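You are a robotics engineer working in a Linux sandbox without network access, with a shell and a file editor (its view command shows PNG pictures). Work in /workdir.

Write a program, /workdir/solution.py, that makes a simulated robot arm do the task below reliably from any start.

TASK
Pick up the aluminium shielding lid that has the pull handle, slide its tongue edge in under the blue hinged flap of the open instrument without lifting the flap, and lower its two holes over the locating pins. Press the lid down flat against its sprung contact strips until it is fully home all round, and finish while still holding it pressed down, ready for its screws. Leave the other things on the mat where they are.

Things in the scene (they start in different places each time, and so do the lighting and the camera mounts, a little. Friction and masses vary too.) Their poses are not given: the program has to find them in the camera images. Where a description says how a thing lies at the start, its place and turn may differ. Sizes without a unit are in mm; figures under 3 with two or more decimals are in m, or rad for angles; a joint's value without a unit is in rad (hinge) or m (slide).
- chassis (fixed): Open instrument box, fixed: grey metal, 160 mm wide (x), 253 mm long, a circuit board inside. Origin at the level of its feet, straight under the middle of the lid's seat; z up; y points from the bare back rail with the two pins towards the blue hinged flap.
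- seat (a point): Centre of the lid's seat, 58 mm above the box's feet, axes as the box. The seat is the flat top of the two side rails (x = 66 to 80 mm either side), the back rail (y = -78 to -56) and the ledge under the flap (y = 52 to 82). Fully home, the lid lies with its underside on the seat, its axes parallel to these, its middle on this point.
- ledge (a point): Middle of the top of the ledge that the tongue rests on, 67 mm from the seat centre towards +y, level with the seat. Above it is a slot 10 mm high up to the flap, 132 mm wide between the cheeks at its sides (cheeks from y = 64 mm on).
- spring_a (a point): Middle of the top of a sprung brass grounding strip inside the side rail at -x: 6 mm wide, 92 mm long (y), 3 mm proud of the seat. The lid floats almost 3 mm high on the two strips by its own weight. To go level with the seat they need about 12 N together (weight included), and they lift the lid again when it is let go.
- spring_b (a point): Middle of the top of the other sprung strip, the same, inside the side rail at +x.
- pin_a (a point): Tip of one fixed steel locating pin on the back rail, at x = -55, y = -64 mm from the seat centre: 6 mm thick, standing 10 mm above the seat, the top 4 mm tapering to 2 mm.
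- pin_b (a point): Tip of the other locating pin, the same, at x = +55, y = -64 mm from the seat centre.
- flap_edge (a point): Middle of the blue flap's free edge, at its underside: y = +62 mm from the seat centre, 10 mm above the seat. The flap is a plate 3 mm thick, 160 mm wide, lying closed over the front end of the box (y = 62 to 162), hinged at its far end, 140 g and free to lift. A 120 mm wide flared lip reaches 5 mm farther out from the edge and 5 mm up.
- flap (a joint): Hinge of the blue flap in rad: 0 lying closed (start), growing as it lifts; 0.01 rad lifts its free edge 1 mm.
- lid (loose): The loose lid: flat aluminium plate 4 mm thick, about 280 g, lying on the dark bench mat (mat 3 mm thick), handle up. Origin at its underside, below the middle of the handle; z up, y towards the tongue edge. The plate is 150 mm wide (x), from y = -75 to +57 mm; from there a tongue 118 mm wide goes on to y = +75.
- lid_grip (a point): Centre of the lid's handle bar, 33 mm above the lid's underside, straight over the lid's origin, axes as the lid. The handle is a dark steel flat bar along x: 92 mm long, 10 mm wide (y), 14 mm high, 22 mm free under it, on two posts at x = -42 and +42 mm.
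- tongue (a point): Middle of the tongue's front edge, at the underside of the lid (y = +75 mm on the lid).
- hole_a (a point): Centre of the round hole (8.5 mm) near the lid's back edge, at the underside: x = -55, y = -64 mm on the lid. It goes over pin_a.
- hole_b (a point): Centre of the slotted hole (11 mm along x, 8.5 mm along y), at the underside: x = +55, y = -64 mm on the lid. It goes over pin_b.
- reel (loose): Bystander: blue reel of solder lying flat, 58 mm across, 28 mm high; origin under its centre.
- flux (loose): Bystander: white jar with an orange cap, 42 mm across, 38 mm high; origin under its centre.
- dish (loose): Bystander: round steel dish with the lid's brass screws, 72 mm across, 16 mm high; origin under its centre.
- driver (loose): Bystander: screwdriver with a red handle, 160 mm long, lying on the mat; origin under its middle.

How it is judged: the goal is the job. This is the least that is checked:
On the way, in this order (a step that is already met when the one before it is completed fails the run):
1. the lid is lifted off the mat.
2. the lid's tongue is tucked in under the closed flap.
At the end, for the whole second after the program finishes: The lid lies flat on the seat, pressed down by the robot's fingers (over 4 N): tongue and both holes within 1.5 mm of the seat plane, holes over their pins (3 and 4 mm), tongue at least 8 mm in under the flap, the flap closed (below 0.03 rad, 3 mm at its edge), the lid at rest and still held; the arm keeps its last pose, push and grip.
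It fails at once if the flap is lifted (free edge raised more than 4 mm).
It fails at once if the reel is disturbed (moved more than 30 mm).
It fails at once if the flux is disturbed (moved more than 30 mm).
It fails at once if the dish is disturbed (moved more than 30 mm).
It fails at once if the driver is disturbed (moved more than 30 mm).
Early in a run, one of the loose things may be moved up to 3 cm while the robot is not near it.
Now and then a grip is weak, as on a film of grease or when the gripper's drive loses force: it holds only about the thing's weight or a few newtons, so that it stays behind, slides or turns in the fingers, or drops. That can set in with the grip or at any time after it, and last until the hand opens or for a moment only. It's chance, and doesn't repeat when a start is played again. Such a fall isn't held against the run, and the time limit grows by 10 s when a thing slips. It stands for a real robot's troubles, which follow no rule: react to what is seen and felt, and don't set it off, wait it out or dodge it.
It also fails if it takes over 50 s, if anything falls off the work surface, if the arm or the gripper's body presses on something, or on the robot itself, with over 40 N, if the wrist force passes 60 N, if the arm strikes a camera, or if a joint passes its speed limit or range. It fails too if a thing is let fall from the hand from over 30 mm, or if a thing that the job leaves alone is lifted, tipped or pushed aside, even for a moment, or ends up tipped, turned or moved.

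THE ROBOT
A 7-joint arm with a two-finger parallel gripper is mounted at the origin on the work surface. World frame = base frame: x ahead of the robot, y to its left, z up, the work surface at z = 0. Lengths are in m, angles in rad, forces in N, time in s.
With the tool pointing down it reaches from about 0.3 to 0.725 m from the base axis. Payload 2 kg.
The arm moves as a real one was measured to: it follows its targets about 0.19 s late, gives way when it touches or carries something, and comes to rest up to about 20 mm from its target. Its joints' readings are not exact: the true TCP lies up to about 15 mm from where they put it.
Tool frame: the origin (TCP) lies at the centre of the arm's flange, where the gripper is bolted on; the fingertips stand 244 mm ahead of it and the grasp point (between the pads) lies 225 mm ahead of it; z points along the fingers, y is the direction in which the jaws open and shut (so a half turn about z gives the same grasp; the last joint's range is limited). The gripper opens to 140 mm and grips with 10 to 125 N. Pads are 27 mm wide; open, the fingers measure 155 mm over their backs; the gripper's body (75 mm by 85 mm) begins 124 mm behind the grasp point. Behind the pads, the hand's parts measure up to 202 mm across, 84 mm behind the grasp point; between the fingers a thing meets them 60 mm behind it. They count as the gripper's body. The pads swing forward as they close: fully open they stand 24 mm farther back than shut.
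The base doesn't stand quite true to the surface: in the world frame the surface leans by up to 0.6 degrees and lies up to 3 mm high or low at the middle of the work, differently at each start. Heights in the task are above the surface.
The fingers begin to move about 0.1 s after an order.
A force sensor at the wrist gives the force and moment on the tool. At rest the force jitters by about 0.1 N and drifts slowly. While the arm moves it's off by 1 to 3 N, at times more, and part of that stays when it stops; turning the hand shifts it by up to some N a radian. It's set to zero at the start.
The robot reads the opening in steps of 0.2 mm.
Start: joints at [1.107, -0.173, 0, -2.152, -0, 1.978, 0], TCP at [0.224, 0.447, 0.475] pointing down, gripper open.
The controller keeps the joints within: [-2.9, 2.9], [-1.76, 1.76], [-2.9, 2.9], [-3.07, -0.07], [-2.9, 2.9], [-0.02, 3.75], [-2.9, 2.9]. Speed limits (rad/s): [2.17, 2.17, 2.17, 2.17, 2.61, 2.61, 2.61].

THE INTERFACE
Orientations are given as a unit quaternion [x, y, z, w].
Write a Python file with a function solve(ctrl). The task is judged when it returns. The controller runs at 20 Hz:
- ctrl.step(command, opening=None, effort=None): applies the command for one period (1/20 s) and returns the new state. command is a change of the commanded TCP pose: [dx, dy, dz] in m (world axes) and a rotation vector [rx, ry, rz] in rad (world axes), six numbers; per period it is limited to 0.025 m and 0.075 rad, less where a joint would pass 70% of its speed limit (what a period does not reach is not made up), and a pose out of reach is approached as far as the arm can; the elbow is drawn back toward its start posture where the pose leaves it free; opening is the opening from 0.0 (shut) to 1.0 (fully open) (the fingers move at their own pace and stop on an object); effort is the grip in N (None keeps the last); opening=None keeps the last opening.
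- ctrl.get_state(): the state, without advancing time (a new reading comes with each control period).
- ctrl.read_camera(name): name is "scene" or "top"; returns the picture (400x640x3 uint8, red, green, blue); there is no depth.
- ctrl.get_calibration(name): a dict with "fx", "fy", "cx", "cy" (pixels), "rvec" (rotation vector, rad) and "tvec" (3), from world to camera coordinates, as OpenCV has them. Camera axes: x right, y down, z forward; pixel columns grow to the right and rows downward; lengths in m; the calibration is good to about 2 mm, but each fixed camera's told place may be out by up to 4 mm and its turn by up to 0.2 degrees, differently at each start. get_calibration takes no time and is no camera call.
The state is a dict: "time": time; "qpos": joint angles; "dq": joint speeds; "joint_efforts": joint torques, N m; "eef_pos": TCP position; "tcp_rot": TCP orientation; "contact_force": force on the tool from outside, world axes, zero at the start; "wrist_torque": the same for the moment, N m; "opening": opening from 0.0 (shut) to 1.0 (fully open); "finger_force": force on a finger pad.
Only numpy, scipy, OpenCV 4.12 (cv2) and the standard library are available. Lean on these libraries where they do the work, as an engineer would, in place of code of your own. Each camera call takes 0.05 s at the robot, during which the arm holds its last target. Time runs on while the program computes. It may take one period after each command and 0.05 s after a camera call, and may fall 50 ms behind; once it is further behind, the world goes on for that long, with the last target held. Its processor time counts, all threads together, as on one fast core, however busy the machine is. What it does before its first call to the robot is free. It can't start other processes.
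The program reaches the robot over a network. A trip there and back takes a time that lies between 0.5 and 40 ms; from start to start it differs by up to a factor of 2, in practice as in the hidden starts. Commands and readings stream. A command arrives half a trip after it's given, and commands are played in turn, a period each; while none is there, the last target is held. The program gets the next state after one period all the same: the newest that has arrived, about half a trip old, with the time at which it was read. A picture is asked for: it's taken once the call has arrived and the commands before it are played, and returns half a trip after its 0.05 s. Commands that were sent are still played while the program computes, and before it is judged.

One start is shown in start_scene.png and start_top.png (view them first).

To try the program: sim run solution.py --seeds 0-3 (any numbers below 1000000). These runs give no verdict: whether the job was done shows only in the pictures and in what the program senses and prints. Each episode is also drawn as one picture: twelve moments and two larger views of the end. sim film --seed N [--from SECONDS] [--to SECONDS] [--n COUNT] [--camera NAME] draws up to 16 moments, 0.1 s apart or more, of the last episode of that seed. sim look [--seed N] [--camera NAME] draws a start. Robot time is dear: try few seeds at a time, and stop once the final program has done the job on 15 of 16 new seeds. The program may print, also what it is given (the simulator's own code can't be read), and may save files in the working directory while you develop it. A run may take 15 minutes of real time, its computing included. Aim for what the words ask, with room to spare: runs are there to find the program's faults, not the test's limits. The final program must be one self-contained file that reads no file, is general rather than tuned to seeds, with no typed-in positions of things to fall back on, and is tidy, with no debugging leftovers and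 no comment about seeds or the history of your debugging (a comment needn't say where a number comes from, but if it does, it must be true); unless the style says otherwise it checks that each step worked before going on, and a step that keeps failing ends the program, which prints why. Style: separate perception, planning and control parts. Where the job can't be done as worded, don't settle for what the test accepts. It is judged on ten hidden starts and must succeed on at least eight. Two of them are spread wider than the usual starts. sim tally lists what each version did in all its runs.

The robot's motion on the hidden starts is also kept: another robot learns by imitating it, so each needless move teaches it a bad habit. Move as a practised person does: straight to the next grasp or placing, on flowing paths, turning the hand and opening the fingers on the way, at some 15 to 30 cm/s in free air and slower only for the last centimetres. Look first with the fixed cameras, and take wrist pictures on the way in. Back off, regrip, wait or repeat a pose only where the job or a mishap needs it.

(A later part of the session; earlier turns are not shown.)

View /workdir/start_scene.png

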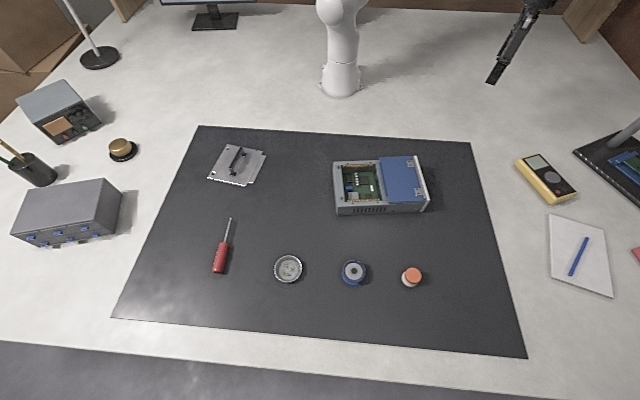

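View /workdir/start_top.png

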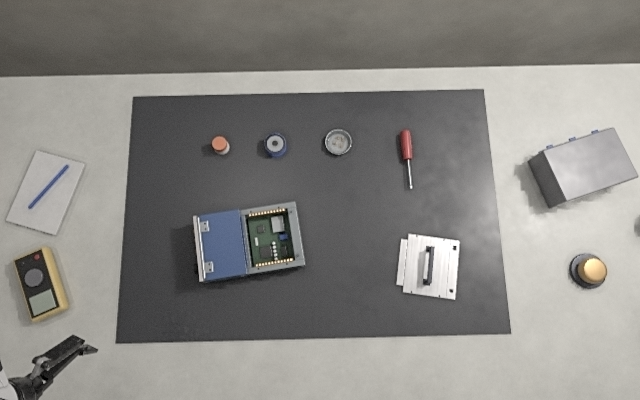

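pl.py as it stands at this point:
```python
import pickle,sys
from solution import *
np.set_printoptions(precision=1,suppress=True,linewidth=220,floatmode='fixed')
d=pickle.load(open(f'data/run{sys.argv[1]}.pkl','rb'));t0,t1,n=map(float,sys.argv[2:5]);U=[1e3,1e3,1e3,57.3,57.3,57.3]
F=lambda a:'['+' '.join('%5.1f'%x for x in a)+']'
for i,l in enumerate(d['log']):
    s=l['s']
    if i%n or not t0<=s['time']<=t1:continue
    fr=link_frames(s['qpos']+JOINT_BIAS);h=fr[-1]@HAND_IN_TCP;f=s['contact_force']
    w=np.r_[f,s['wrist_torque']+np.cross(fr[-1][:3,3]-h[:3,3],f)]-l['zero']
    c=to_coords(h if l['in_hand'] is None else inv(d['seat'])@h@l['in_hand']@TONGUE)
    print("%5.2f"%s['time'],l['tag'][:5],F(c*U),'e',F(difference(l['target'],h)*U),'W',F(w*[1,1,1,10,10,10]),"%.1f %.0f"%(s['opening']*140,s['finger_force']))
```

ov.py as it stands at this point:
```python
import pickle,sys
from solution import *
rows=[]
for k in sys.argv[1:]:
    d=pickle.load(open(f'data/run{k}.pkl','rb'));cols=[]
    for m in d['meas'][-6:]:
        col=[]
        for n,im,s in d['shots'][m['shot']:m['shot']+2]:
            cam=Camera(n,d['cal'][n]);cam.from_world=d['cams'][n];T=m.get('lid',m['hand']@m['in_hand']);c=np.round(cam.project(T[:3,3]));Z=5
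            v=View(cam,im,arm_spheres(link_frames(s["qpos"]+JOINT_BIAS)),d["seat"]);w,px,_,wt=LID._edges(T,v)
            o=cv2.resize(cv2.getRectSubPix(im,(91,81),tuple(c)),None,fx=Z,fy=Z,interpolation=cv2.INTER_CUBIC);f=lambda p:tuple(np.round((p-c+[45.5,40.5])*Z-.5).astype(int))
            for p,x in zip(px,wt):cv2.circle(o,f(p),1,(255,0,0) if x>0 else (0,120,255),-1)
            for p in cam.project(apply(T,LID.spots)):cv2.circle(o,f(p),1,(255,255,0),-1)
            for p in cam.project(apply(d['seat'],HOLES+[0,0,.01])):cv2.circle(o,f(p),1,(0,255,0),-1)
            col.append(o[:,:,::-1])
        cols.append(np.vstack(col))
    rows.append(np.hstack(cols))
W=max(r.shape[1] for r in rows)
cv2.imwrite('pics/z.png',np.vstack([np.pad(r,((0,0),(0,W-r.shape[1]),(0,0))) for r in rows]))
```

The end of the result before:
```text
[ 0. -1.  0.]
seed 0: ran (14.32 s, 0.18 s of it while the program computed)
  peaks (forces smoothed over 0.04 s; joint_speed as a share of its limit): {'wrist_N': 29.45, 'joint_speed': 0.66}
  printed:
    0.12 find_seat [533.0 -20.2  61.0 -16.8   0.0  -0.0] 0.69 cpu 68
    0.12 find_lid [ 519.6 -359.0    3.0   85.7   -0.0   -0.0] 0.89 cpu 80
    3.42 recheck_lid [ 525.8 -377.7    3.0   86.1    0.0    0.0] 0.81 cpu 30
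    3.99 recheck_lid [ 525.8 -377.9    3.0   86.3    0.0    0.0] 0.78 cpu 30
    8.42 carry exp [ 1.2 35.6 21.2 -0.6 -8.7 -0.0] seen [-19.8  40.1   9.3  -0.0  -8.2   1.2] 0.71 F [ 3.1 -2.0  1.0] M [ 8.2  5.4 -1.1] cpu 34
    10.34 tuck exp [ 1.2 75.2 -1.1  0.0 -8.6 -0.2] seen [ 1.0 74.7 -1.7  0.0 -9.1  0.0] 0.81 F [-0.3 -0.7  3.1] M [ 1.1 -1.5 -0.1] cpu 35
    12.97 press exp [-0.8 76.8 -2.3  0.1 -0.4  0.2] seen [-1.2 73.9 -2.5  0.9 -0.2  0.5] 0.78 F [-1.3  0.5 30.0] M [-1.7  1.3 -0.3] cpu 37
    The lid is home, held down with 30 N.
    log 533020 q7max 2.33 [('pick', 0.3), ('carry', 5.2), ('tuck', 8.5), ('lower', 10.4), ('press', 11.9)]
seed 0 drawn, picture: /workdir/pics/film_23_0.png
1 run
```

```bash
cd /workdir; python3 pl.py 533020 3.2 5.8 1; python3 pl.py 533020 8 13 2;  python3 ov.py 533020
```

View /workdir/pics/z.png

```text
 3.21 pick [-88.4 -200.2 122.8  98.1   0.0  -0.3] e [ -6.3   7.5   0.3  -0.4   0.1  -0.2] W [ -1.2   0.0   0.0  -0.2  -2.5   0.0] 77.1 0
 3.26 pick [-79.6 -212.4 121.3  98.4  -0.0  -0.2] e [ -6.5   8.2   0.1  -0.2   0.1  -0.2] W [ -0.4   1.0   0.3  -2.2  -0.8   0.1] 77.1 0
 3.31 pick [-70.8 -225.2 119.6  98.7  -0.1  -0.0] e [ -6.4   9.5   0.0  -0.0   0.1  -0.1] W [ -0.2  -0.2  -0.2   0.2  -0.4   0.0] 77.1 0
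 3.36 pick [-62.2 -238.6 117.7  99.0  -0.1   0.2] e [ -6.1  11.3   0.0   0.2   0.0  -0.0] W [ -1.2  -0.4  -0.2   0.7  -2.5   0.0] 77.1 0
 3.48 pick [-43.0 -270.8 112.1  99.6   0.1   0.9] e [ -4.3  16.4   0.3   0.8  -0.2   0.2] W [ -0.6  -0.9   0.0   0.5  -1.8   0.1] 77.1 0
 3.52 pick [-36.4 -283.7 109.2  99.8   0.3   1.3] e [ -2.3  17.5   0.6   1.3  -0.4   0.3] W [ -0.7  -1.0  -0.5   0.1  -0.8  -0.1] 77.1 0
 3.58 pick [-30.2 -294.4 105.8 100.2   0.4   1.6] e [ -0.6  16.2   0.8   1.5  -0.6   0.4] W [ -1.6   0.6  -0.1  -0.9  -2.3  -0.0] 77.1 0
 3.62 pick [-22.3 -304.4 101.9 100.6   0.4   1.7] e [ -0.7  15.0   0.6   1.6  -0.6   0.3] W [ -1.8   1.0  -0.4  -0.9  -3.4   0.1] 77.1 0
 3.67 pick [-13.1 -315.4  97.2 101.0   0.3   1.7] e [ -1.7  14.7   0.3   1.6  -0.4   0.2] W [ -1.9   0.5   1.0  -0.4  -4.0   0.0] 77.1 0
 3.73 pick [ -3.8 -327.1  91.2 101.5   0.2   1.7] e [ -2.7  15.2   0.5   1.7  -0.4   0.1] W [ -1.8  -0.5   1.4   0.4  -4.1   0.1] 77.1 0
 3.77 pick [  4.4 -337.7  83.4 101.9   0.3   1.7] e [ -3.3  15.1   1.5   1.6  -0.5  -0.0] W [ -0.6  -1.5   1.8   1.9  -1.8   0.1] 77.1 0
 3.83 pick [ 11.1 -346.6  73.9 102.4   0.5   1.5] e [ -3.3  14.1   3.4   1.4  -0.6  -0.2] W [ -0.0  -1.2   1.4   1.1  -0.4   0.0] 77.1 0
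 3.88 pick [ 16.5 -353.5  62.9 102.8   0.7   1.2] e [ -3.1  12.3   6.1   1.1  -0.8  -0.3] W [ -0.0  -0.8   1.0   0.0  -0.6   0.0] 77.1 0
 3.92 pick [ 20.7 -358.6  50.7 103.1   0.9   0.9] e [ -3.0  10.3   9.2   0.8  -0.9  -0.5] W [ -1.0  -0.9   0.2   0.2  -2.7   0.1] 77.1 0
 4.04 pick [ 25.3 -364.5  21.0 103.6   0.9   0.2] e [ -2.0   6.2  16.1   0.1  -1.0  -0.7] W [ -1.0  -0.5  -1.1  -0.2  -2.7   0.0] 77.1 0
 4.09 pick [ 25.0 -365.6  10.7 103.7   1.1  -0.1] e [ -0.9   5.7  16.9  -0.1  -1.1  -0.8] W [ -1.3  -0.4  -1.2   0.0  -2.0   0.1] 77.1 0
 4.14 pick [ 25.8 -366.3   1.9 103.7   0.9  -0.1] e [ -1.3   6.3  16.2  -0.2  -0.9  -0.8] W [ -1.0  -1.0  -0.4   1.3  -2.3  -0.0] 77.1 0
 4.19 pick [ 26.8 -366.8  -6.2 103.7   0.7  -0.1] e [ -1.9   7.1  15.2  -0.1  -0.7  -0.8] W [  0.3  -0.3   3.3   0.4   0.4  -0.0] 77.1 0
 4.24 pick [ 26.9 -367.0 -13.4 103.7   0.5   0.0] e [ -2.0   7.2  14.2  -0.0  -0.5  -0.8] W [ -0.0  -0.3   3.8   0.2   0.3   0.1] 77.1 0
 4.29 pick [ 26.8 -366.5 -19.9 103.7   0.3   0.1] e [ -1.9   6.7  13.0   0.1  -0.3  -0.8] W [ -0.4   0.5   3.2  -1.1  -0.5   0.0] 77.1 0
 4.34 pick [ 26.5 -365.5 -25.5 103.7   0.2   0.1] e [ -1.9   5.6  11.6   0.1  -0.2  -0.8] W [ -0.7   0.3   2.7  -0.5  -1.1  -0.0] 77.1 0
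 4.39 pick [ 26.4 -364.2 -30.4 103.8   0.1   0.1] e [ -2.1   4.2  10.2   0.1  -0.1  -0.9] W [ -0.6   0.9   3.2  -1.7  -0.9   0.1] 77.1 0
 4.44 pick [ 26.3 -362.7 -34.7 103.8  -0.0   0.1] e [ -2.4   2.8   8.8   0.1   0.0  -0.8] W [  0.1   0.6   3.4  -0.9   0.5   0.1] 77.1 0
 4.49 pick [ 26.2 -361.0 -38.4 103.7  -0.1   0.0] e [ -2.8   1.3   7.4   0.0   0.1  -0.8] W [ -0.0   1.1   3.5  -1.9   0.4   0.0] 77.1 0
 4.54 pick [ 26.2 -359.5 -41.7 103.6  -0.3  -0.1] e [ -3.2   0.0   6.2  -0.0   0.3  -0.7] W [  0.1   1.2   3.4  -2.2   0.6  -0.0] 69.1 0
 4.59 pick [ 26.2 -358.3 -44.5 103.5  -0.4  -0.2] e [ -3.4  -1.0   5.2  -0.1   0.4  -0.6] W [  0.2   0.9   3.2  -1.5   0.7  -0.0] 56.8 0
 4.64 pick [ 26.0 -357.4 -47.0 103.4  -0.5  -0.3] e [ -3.5  -1.7   4.5  -0.3   0.5  -0.5] W [  0.1   0.8   3.5  -1.2   0.8   0.1] 50.6 0
 4.69 pick [ 25.8 -356.9 -49.2 103.2  -0.6  -0.4] e [ -3.3  -2.0   3.8  -0.4   0.6  -0.3] W [ -0.3   0.7   3.7  -1.0  -0.1   0.0] 50.4 0
 4.74 pick [ 25.4 -356.9 -50.7 103.1  -0.7  -0.5] e [ -2.9  -1.9   3.1  -0.5   0.7  -0.2] W [ -1.1   5.4  21.6   5.5   2.0  -0.6] 50.4 12
 4.79 pick [ 25.2 -357.9 -50.4 103.1  -0.6  -0.4] e [ -2.4  -1.0  -0.3  -0.3   0.6  -0.1] W [ -0.1   0.9   4.7  -1.0  -0.1  -0.1] 50.4 0
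 4.84 pick [ 24.6 -359.5 -50.4 103.1  -0.4  -0.1] e [ -1.5   0.2  -0.0  -0.1   0.4  -0.1] W [  1.2   0.9   6.8  -0.8  -0.7  -0.0] 50.4 1
 4.89 pick [ 25.0 -360.0 -49.5 103.1  -0.3   0.1] e [ -1.8   0.7  -0.8   0.1   0.3  -0.2] W [  1.4   0.4   5.1  -1.1   0.3   0.1] 42.6 0
 4.94 pick [ 25.3 -360.2 -48.8 103.2  -0.3   0.2] e [ -2.1   0.8  -1.5   0.2   0.3  -0.2] W [  1.8   0.2   7.0  -2.3  -1.2   0.5] 30.1 1
 4.99 pick [ 24.9 -360.5 -48.3 103.3  -0.2   0.2] e [ -1.6   0.9  -1.9   0.2   0.2  -0.4] W [ -2.5   1.2  13.6  -1.9   3.1  -1.1] 17.8 7
 5.04 pick [ 25.0 -360.8 -47.9 103.3  -0.3   0.1] e [ -1.6   1.3  -2.4   0.1   0.3  -0.4] W [ -0.2   0.6   4.6   0.3   2.0   0.5] 7.1 86
 5.09 pick [ 25.0 -360.9 -48.0 103.3  -0.4  -0.1] e [ -1.5   1.4  -2.4  -0.0   0.4  -0.4] W [  0.3   1.6   6.1  -1.8   1.0   0.0] 6.8 101
 5.14 pick [ 24.6 -361.4 -47.9 103.4  -0.3  -0.0] e [ -1.1   1.6  -2.4  -0.0   0.3  -0.4] W [  0.3   0.9   6.3  -1.5  -1.9   0.2] 6.8 101
 5.19 carry [ 24.3 -361.7 -47.8 103.4  -0.2   0.0] e [  0.4   0.2   0.0   0.1  -0.1   0.0] W [  0.5  -0.2   7.7  -2.4  -1.6  -0.1] 6.8 101
 5.24 carry [ 24.4 -361.7 -47.8 103.4  -0.2   0.0] e [  0.3   0.2   0.0   0.0  -0.1  -0.1] W [ -0.3  -0.5   7.3  -3.3   0.3  -0.6] 6.8 101
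 5.29 carry [ 24.5 -361.7 -47.7 103.4  -0.3  -0.1] e [  0.2   0.3  -0.2  -0.1   0.0  -0.1] W [ -0.4   0.1   3.7  -3.6   0.9  -0.2] 6.6 101
 5.34 carry [ 24.7 -361.6 -47.4 103.4  -0.4  -0.3] e [  0.1   0.3  -0.6  -0.2   0.2  -0.0] W [ -0.4   0.5   2.4  -2.6   1.0  -0.0] 6.6 101
 5.39 carry [ 24.9 -361.8 -46.9 103.4  -0.5  -0.4] e [ -0.0   0.5  -1.1  -0.3   0.3  -0.1] W [ -0.2   1.0   0.8  -1.2  -0.4  -0.1] 6.6 100
 5.44 carry [ 24.9 -362.9 -46.0 103.5  -0.5  -0.3] e [  0.3   1.4  -1.5  -0.2   0.3  -0.1] W [ -0.6   0.4   0.9  -0.5  -0.6   0.1] 6.6 100
 5.49 carry [ 24.7 -364.2 -44.5 103.5  -0.4  -0.1] e [  0.8   2.5  -1.8  -0.0   0.2  -0.2] W [ -0.2   0.1   0.7  -0.5   0.4   0.0] 6.6 100
 5.54 carry [ 24.7 -364.8 -42.6 103.6  -0.4   0.1] e [  0.9   3.0  -2.0   0.2   0.1  -0.2] W [ -0.2   0.2   0.2  -0.8   0.3  -0.0] 6.6 100
 5.59 carry [ 24.8 -364.7 -39.8 103.6  -0.3   0.2] e [  0.8   2.9  -2.3   0.3   0.0  -0.2] W [ -1.0   0.8  -0.0  -1.7  -1.5   0.0] 6.6 100
 5.64 carry [ 25.2 -364.2 -36.0 103.6  -0.3   0.3] e [  0.3   2.5  -2.8   0.3  -0.0  -0.2] W [ -0.7   0.7  -0.4  -1.3  -1.1   0.0] 6.6 100
 5.69 carry [ 25.7 -363.3 -30.9 103.5  -0.3   0.3] e [ -0.4   1.9  -3.4   0.3  -0.0  -0.2] W [ -0.1   0.5   0.0  -0.8   0.1   0.0] 6.6 100
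 5.74 carry [ 26.2 -362.2 -24.6 103.5  -0.3   0.3] e [ -1.2   1.2  -4.2   0.3   0.0  -0.2] W [  0.4   0.2   0.3  -0.5   1.0   0.1] 6.6 100
 5.79 carry [ 26.3 -360.5 -17.0 103.3  -0.4   0.2] e [ -1.9   0.2  -4.9   0.3   0.0  -0.0] W [  0.7  -0.6   0.3   0.7   1.0   0.1] 6.6 100
 8.04 carry [  1.8  33.3  21.7  -0.6  -8.7  -0.0] e [ -0.1  -1.4   1.6   0.1   0.0   0.9] W [  3.2  -1.3   0.6   7.4   5.5  -1.2] 6.6 100
 8.14 carry [  1.1  35.2  21.1  -0.6  -8.7  -0.0] e [ -0.1  -0.8   0.7   0.1  -0.0   0.7] W [  2.8  -1.6   1.1   7.8   5.4  -1.0] 6.6 100
 8.24 carry [  1.2  35.6  21.2  -0.6  -8.7  -0.0] e [ -0.3   0.1  -0.1   0.1   0.0   0.6] W [  3.1  -2.3   1.1   8.4   5.4  -1.1] 6.6 100
 8.47 tuck [-19.8  40.1   9.3  -0.0  -8.2   1.2] e [ -0.4   0.4  -0.3   0.1   0.0   0.6] W [ -0.2  -0.2   0.2   0.3  -0.4   0.1] 6.6 100
 8.57 tuck [-19.8  40.0   9.3  -0.0  -8.2   1.2] e [ -0.4   0.4  -0.3   0.1   0.0   0.6] W [ -0.1  -0.2   0.1   0.2   0.1  -0.1] 6.6 100
 8.67 tuck [-19.7  40.1   9.4  -0.0  -8.2   1.2] e [ -0.4   0.4  -0.3   0.1   0.0   0.6] W [ -0.3  -0.4  -0.1   0.6  -0.3   0.0] 6.6 100
 8.77 tuck [-18.9  40.4   9.6  -0.0  -8.2   1.1] e [ -0.4   0.3  -0.4   0.1   0.1   0.5] W [ -0.2  -0.0  -0.3   0.2   0.4  -0.1] 6.6 100
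 8.87 tuck [-16.6  40.4   9.9   0.1  -8.3   0.9] e [ -0.7   0.7  -0.7   0.1   0.1   0.3] W [ -0.7  -0.1  -0.3  -0.0  -0.8   0.2] 6.6 100
 8.97 tuck [-13.2  41.2   9.9   0.3  -8.4   0.7] e [ -1.0   0.7  -0.7   0.2   0.1   0.0] W [ -0.8  -0.9   0.3   1.9  -1.2   0.2] 6.6 100
 9.07 tuck [ -8.9  43.2   9.5   0.3  -8.6   0.5] e [ -1.3  -0.1  -0.3   0.3   0.1  -0.1] W [ -0.8  -0.8   0.1   1.5  -1.1   0.2] 6.6 100
 9.17 tuck [ -4.8  46.4   8.0   0.3  -8.7   0.2] e [ -1.5  -1.5   0.6   0.2   0.1  -0.2] W [  0.1  -0.2   0.1   0.5   0.4   0.0] 6.6 100
 9.27 tuck [ -2.0  50.5   5.8   0.2  -8.6   0.1] e [ -1.4  -2.8   1.6   0.1   0.0  -0.2] W [  0.2  -0.1   0.4   0.8   0.9  -0.1] 6.6 100
 9.37 tuck [ -0.4  54.7   3.3   0.2  -8.6   0.0] e [ -1.3  -3.5   2.1   0.0   0.0  -0.2] W [  0.4  -0.0  -0.4   0.3   1.1  -0.0] 6.6 100
 9.47 tuck [  0.1  58.8   1.5   0.1  -8.6   0.0] e [ -1.3  -3.2   1.8   0.0  -0.0  -0.1] W [ -0.1  -0.6  -0.3   1.4   0.5  -0.0] 6.6 100
 9.57 tuck [  0.4  62.8   0.5   0.1  -8.6   0.0] e [ -1.4  -2.6   1.3   0.0  -0.0  -0.1] W [  0.1  -0.4   0.4   0.9   0.5   0.1] 6.6 100
 9.67 tuck [ -0.2  66.3  -1.3   0.0  -8.6   0.1] e [ -0.4  -1.7   2.5   0.0  -0.1  -0.0] W [ -1.2  -1.5   4.7   2.6  -2.1  -0.1] 6.8 101
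 9.77 tuck [  0.7  69.3  -1.0  -0.1  -8.6  -0.1] e [ -0.7  -0.4   2.0   0.0   0.1   0.1] W [ -0.7  -0.8   3.1   1.2  -1.4   0.0] 6.8 101
 9.87 tuck [  1.1  71.8  -1.0  -0.1  -8.6  -0.2] e [ -0.8   0.4   2.0   0.0   0.2   0.1] W [ -0.6  -0.8   3.1   1.4  -1.1  -0.1] 6.8 101
 9.97 tuck [  1.4  73.6  -1.1  -0.1  -8.6  -0.2] e [ -0.9   0.8   2.0   0.0   0.2   0.1] W [ -0.9  -1.1   3.3   1.7  -1.9  -0.0] 6.8 101
10.07 tuck [  1.4  74.8  -1.1  -0.0  -8.6  -0.2] e [ -1.0   0.9   2.0   0.0   0.2   0.0] W [ -0.3  -0.8   3.1   1.3  -1.3  -0.1] 6.8 101
10.17 tuck [  1.3  75.2  -1.1  -0.0  -8.6  -0.2] e [ -0.8   1.0   2.0   0.0   0.2  -0.0] W [ -0.4  -0.6   3.2   0.7  -1.6  -0.1] 6.8 101
10.39 lower [  1.0  74.7  -1.7   0.0  -9.1   0.1] e [ -0.8   1.1   2.1   0.0   0.2  -0.0] W [ -0.1  -0.7   2.8   1.0  -1.1  -0.2] 6.8 101
10.49 lower [  1.0  74.6  -1.7   0.0  -9.1   0.1] e [ -0.7   1.1   2.1   0.0   0.2  -0.0] W [  0.3  -0.8   2.9   1.5  -2.0  -0.3] 6.8 101
10.59 lower [  0.6  74.6  -2.4  -0.0  -9.1   0.1] e [ -0.4   1.1   2.8   0.0   0.1   0.0] W [ -0.1  -1.1   7.0   1.1  -2.0  -0.5] 6.8 101
10.69 lower [  0.7  74.4  -3.2  -0.2  -8.9   0.2] e [ -0.2   1.3   3.7  -0.1   0.1   0.2] W [ -1.5  -1.1  10.4   3.5  -1.4   0.4] 6.8 102
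10.79 lower [  0.8  74.7  -3.2  -0.3  -8.5   0.2] e [ -0.3   1.0   3.8  -0.2   0.0   0.3] W [ -1.8  -1.3   9.5   3.7  -2.4   0.5] 6.8 102
10.89 lower [  0.7  75.1  -3.0  -0.3  -7.8   0.2] e [ -0.3   0.5   3.7  -0.2   0.0   0.3] W [ -1.0  -1.4   8.9   2.3  -1.9   0.1] 6.8 102
10.99 lower [  0.7  75.3  -3.0  -0.3  -7.1   0.1] e [ -0.3   0.1   3.7  -0.2   0.1   0.3] W [ -0.9  -1.2   8.0   1.4  -1.9   0.2] 6.8 102
11.09 lower [  0.7  75.5  -3.0  -0.3  -6.3   0.0] e [ -0.3  -0.1   3.8  -0.3   0.1   0.3] W [ -0.8  -1.4   8.0   2.3  -1.7   0.2] 6.8 102
11.19 lower [  0.7  75.8  -2.8  -0.3  -5.5  -0.0] e [ -0.4  -0.3   3.7  -0.3   0.1   0.2] W [ -1.0  -0.8   8.1   1.3  -1.7   0.3] 6.8 102
11.29 lower [  0.6  76.0  -2.6  -0.2  -4.8  -0.0] e [ -0.5  -0.5   3.5  -0.3   0.1   0.2] W [ -1.0  -1.1   8.0   1.5  -1.8   0.1] 6.8 102
11.39 lower [  0.6  76.2  -2.5  -0.2  -4.0  -0.0] e [ -0.5  -0.7   3.4  -0.3   0.1   0.2] W [ -0.6  -0.7   8.5   1.1  -0.8   0.1] 6.8 102
11.49 lower [  0.5  76.4  -2.4  -0.2  -3.2  -0.0] e [ -0.6  -0.9   3.3  -0.4   0.1   0.2] W [ -0.5  -0.4   8.1   0.5  -0.4   0.0] 6.8 102
11.59 lower [  0.5  76.5  -2.2  -0.1  -2.5  -0.0] e [ -0.6  -1.1   3.1  -0.4   0.1   0.1] W [ -0.1  -0.0   8.9  -0.1   0.4   0.2] 6.8 102
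11.69 lower [  0.4  76.7  -2.0  -0.1  -1.8   0.0] e [ -0.7  -1.3   3.0  -0.3   0.1   0.1] W [ -0.3  -0.6   9.2   0.7   0.6   0.0] 6.8 102
11.79 lower [  0.3  76.8  -1.8  -0.1  -1.1   0.0] e [ -0.7  -1.5   2.7  -0.3   0.1   0.1] W [  0.1  -0.5   8.8   0.1   1.8   0.1] 6.8 102
11.89 lower [  0.3  77.1  -1.2  -0.1  -0.6   0.0] e [ -0.7  -1.7   2.0  -0.3   0.1   0.1] W [  0.4  -0.5   9.1  -0.5   2.9  -0.0] 6.8 102
11.99 press [  0.2  77.2  -0.7  -0.0  -0.3   0.0] e [ -0.7  -1.8   1.6  -0.3   0.1   0.0] W [  0.3   0.5   8.8  -0.2   1.7   0.4] 6.8 101
12.09 press [  0.1  77.1  -0.7  -0.0  -0.3   0.0] e [ -0.6  -1.8   1.6  -0.4   0.1   0.0] W [  1.6  -0.0   8.9  -3.4   1.5  -0.2] 6.8 101
12.19 press [ -0.1  77.0  -1.4  -0.0  -0.3   0.1] e [ -0.4  -1.8   2.3  -0.5   0.0   0.0] W [  1.7  -0.1  12.6  -2.0  -0.1   0.2] 6.8 102
12.29 press [ -0.4  77.0  -1.9  -0.0  -0.3   0.1] e [ -0.2  -1.8   2.8  -0.5  -0.0   0.0] W [ -1.4   0.3  20.8  -2.2   0.7   0.0] 6.8 103
12.39 press [ -0.5  77.0  -2.0  -0.0  -0.3   0.1] e [ -0.1  -1.8   2.8  -0.6  -0.1   0.0] W [ -1.0   0.5  22.4  -2.2   1.0  -0.1] 6.8 103
12.49 press [ -0.6  76.9  -2.1  -0.0  -0.3   0.2] e [  0.0  -1.8   2.9  -0.7  -0.2   0.0] W [ -0.6   0.4  25.5  -2.3   0.3   0.1] 6.8 103
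12.59 press [ -0.7  76.9  -2.2  -0.0  -0.3   0.2] e [  0.1  -1.8   3.1  -0.8  -0.2   0.0] W [ -2.1   0.6  31.8  -2.0   1.5  -0.1] 6.8 104
12.69 press [ -0.7  76.9  -2.2  -0.0  -0.3   0.2] e [  0.1  -1.8   3.1  -0.9  -0.3   0.0] W [ -2.1   0.5  32.1  -1.5   1.8   0.1] 6.8 104
12.79 press [ -0.7  76.9  -2.2  -0.0  -0.3   0.2] e [  0.1  -1.8   3.0  -0.9  -0.4   0.0] W [ -1.3   0.6  30.1  -2.0   1.4  -0.2] 6.8 104
```

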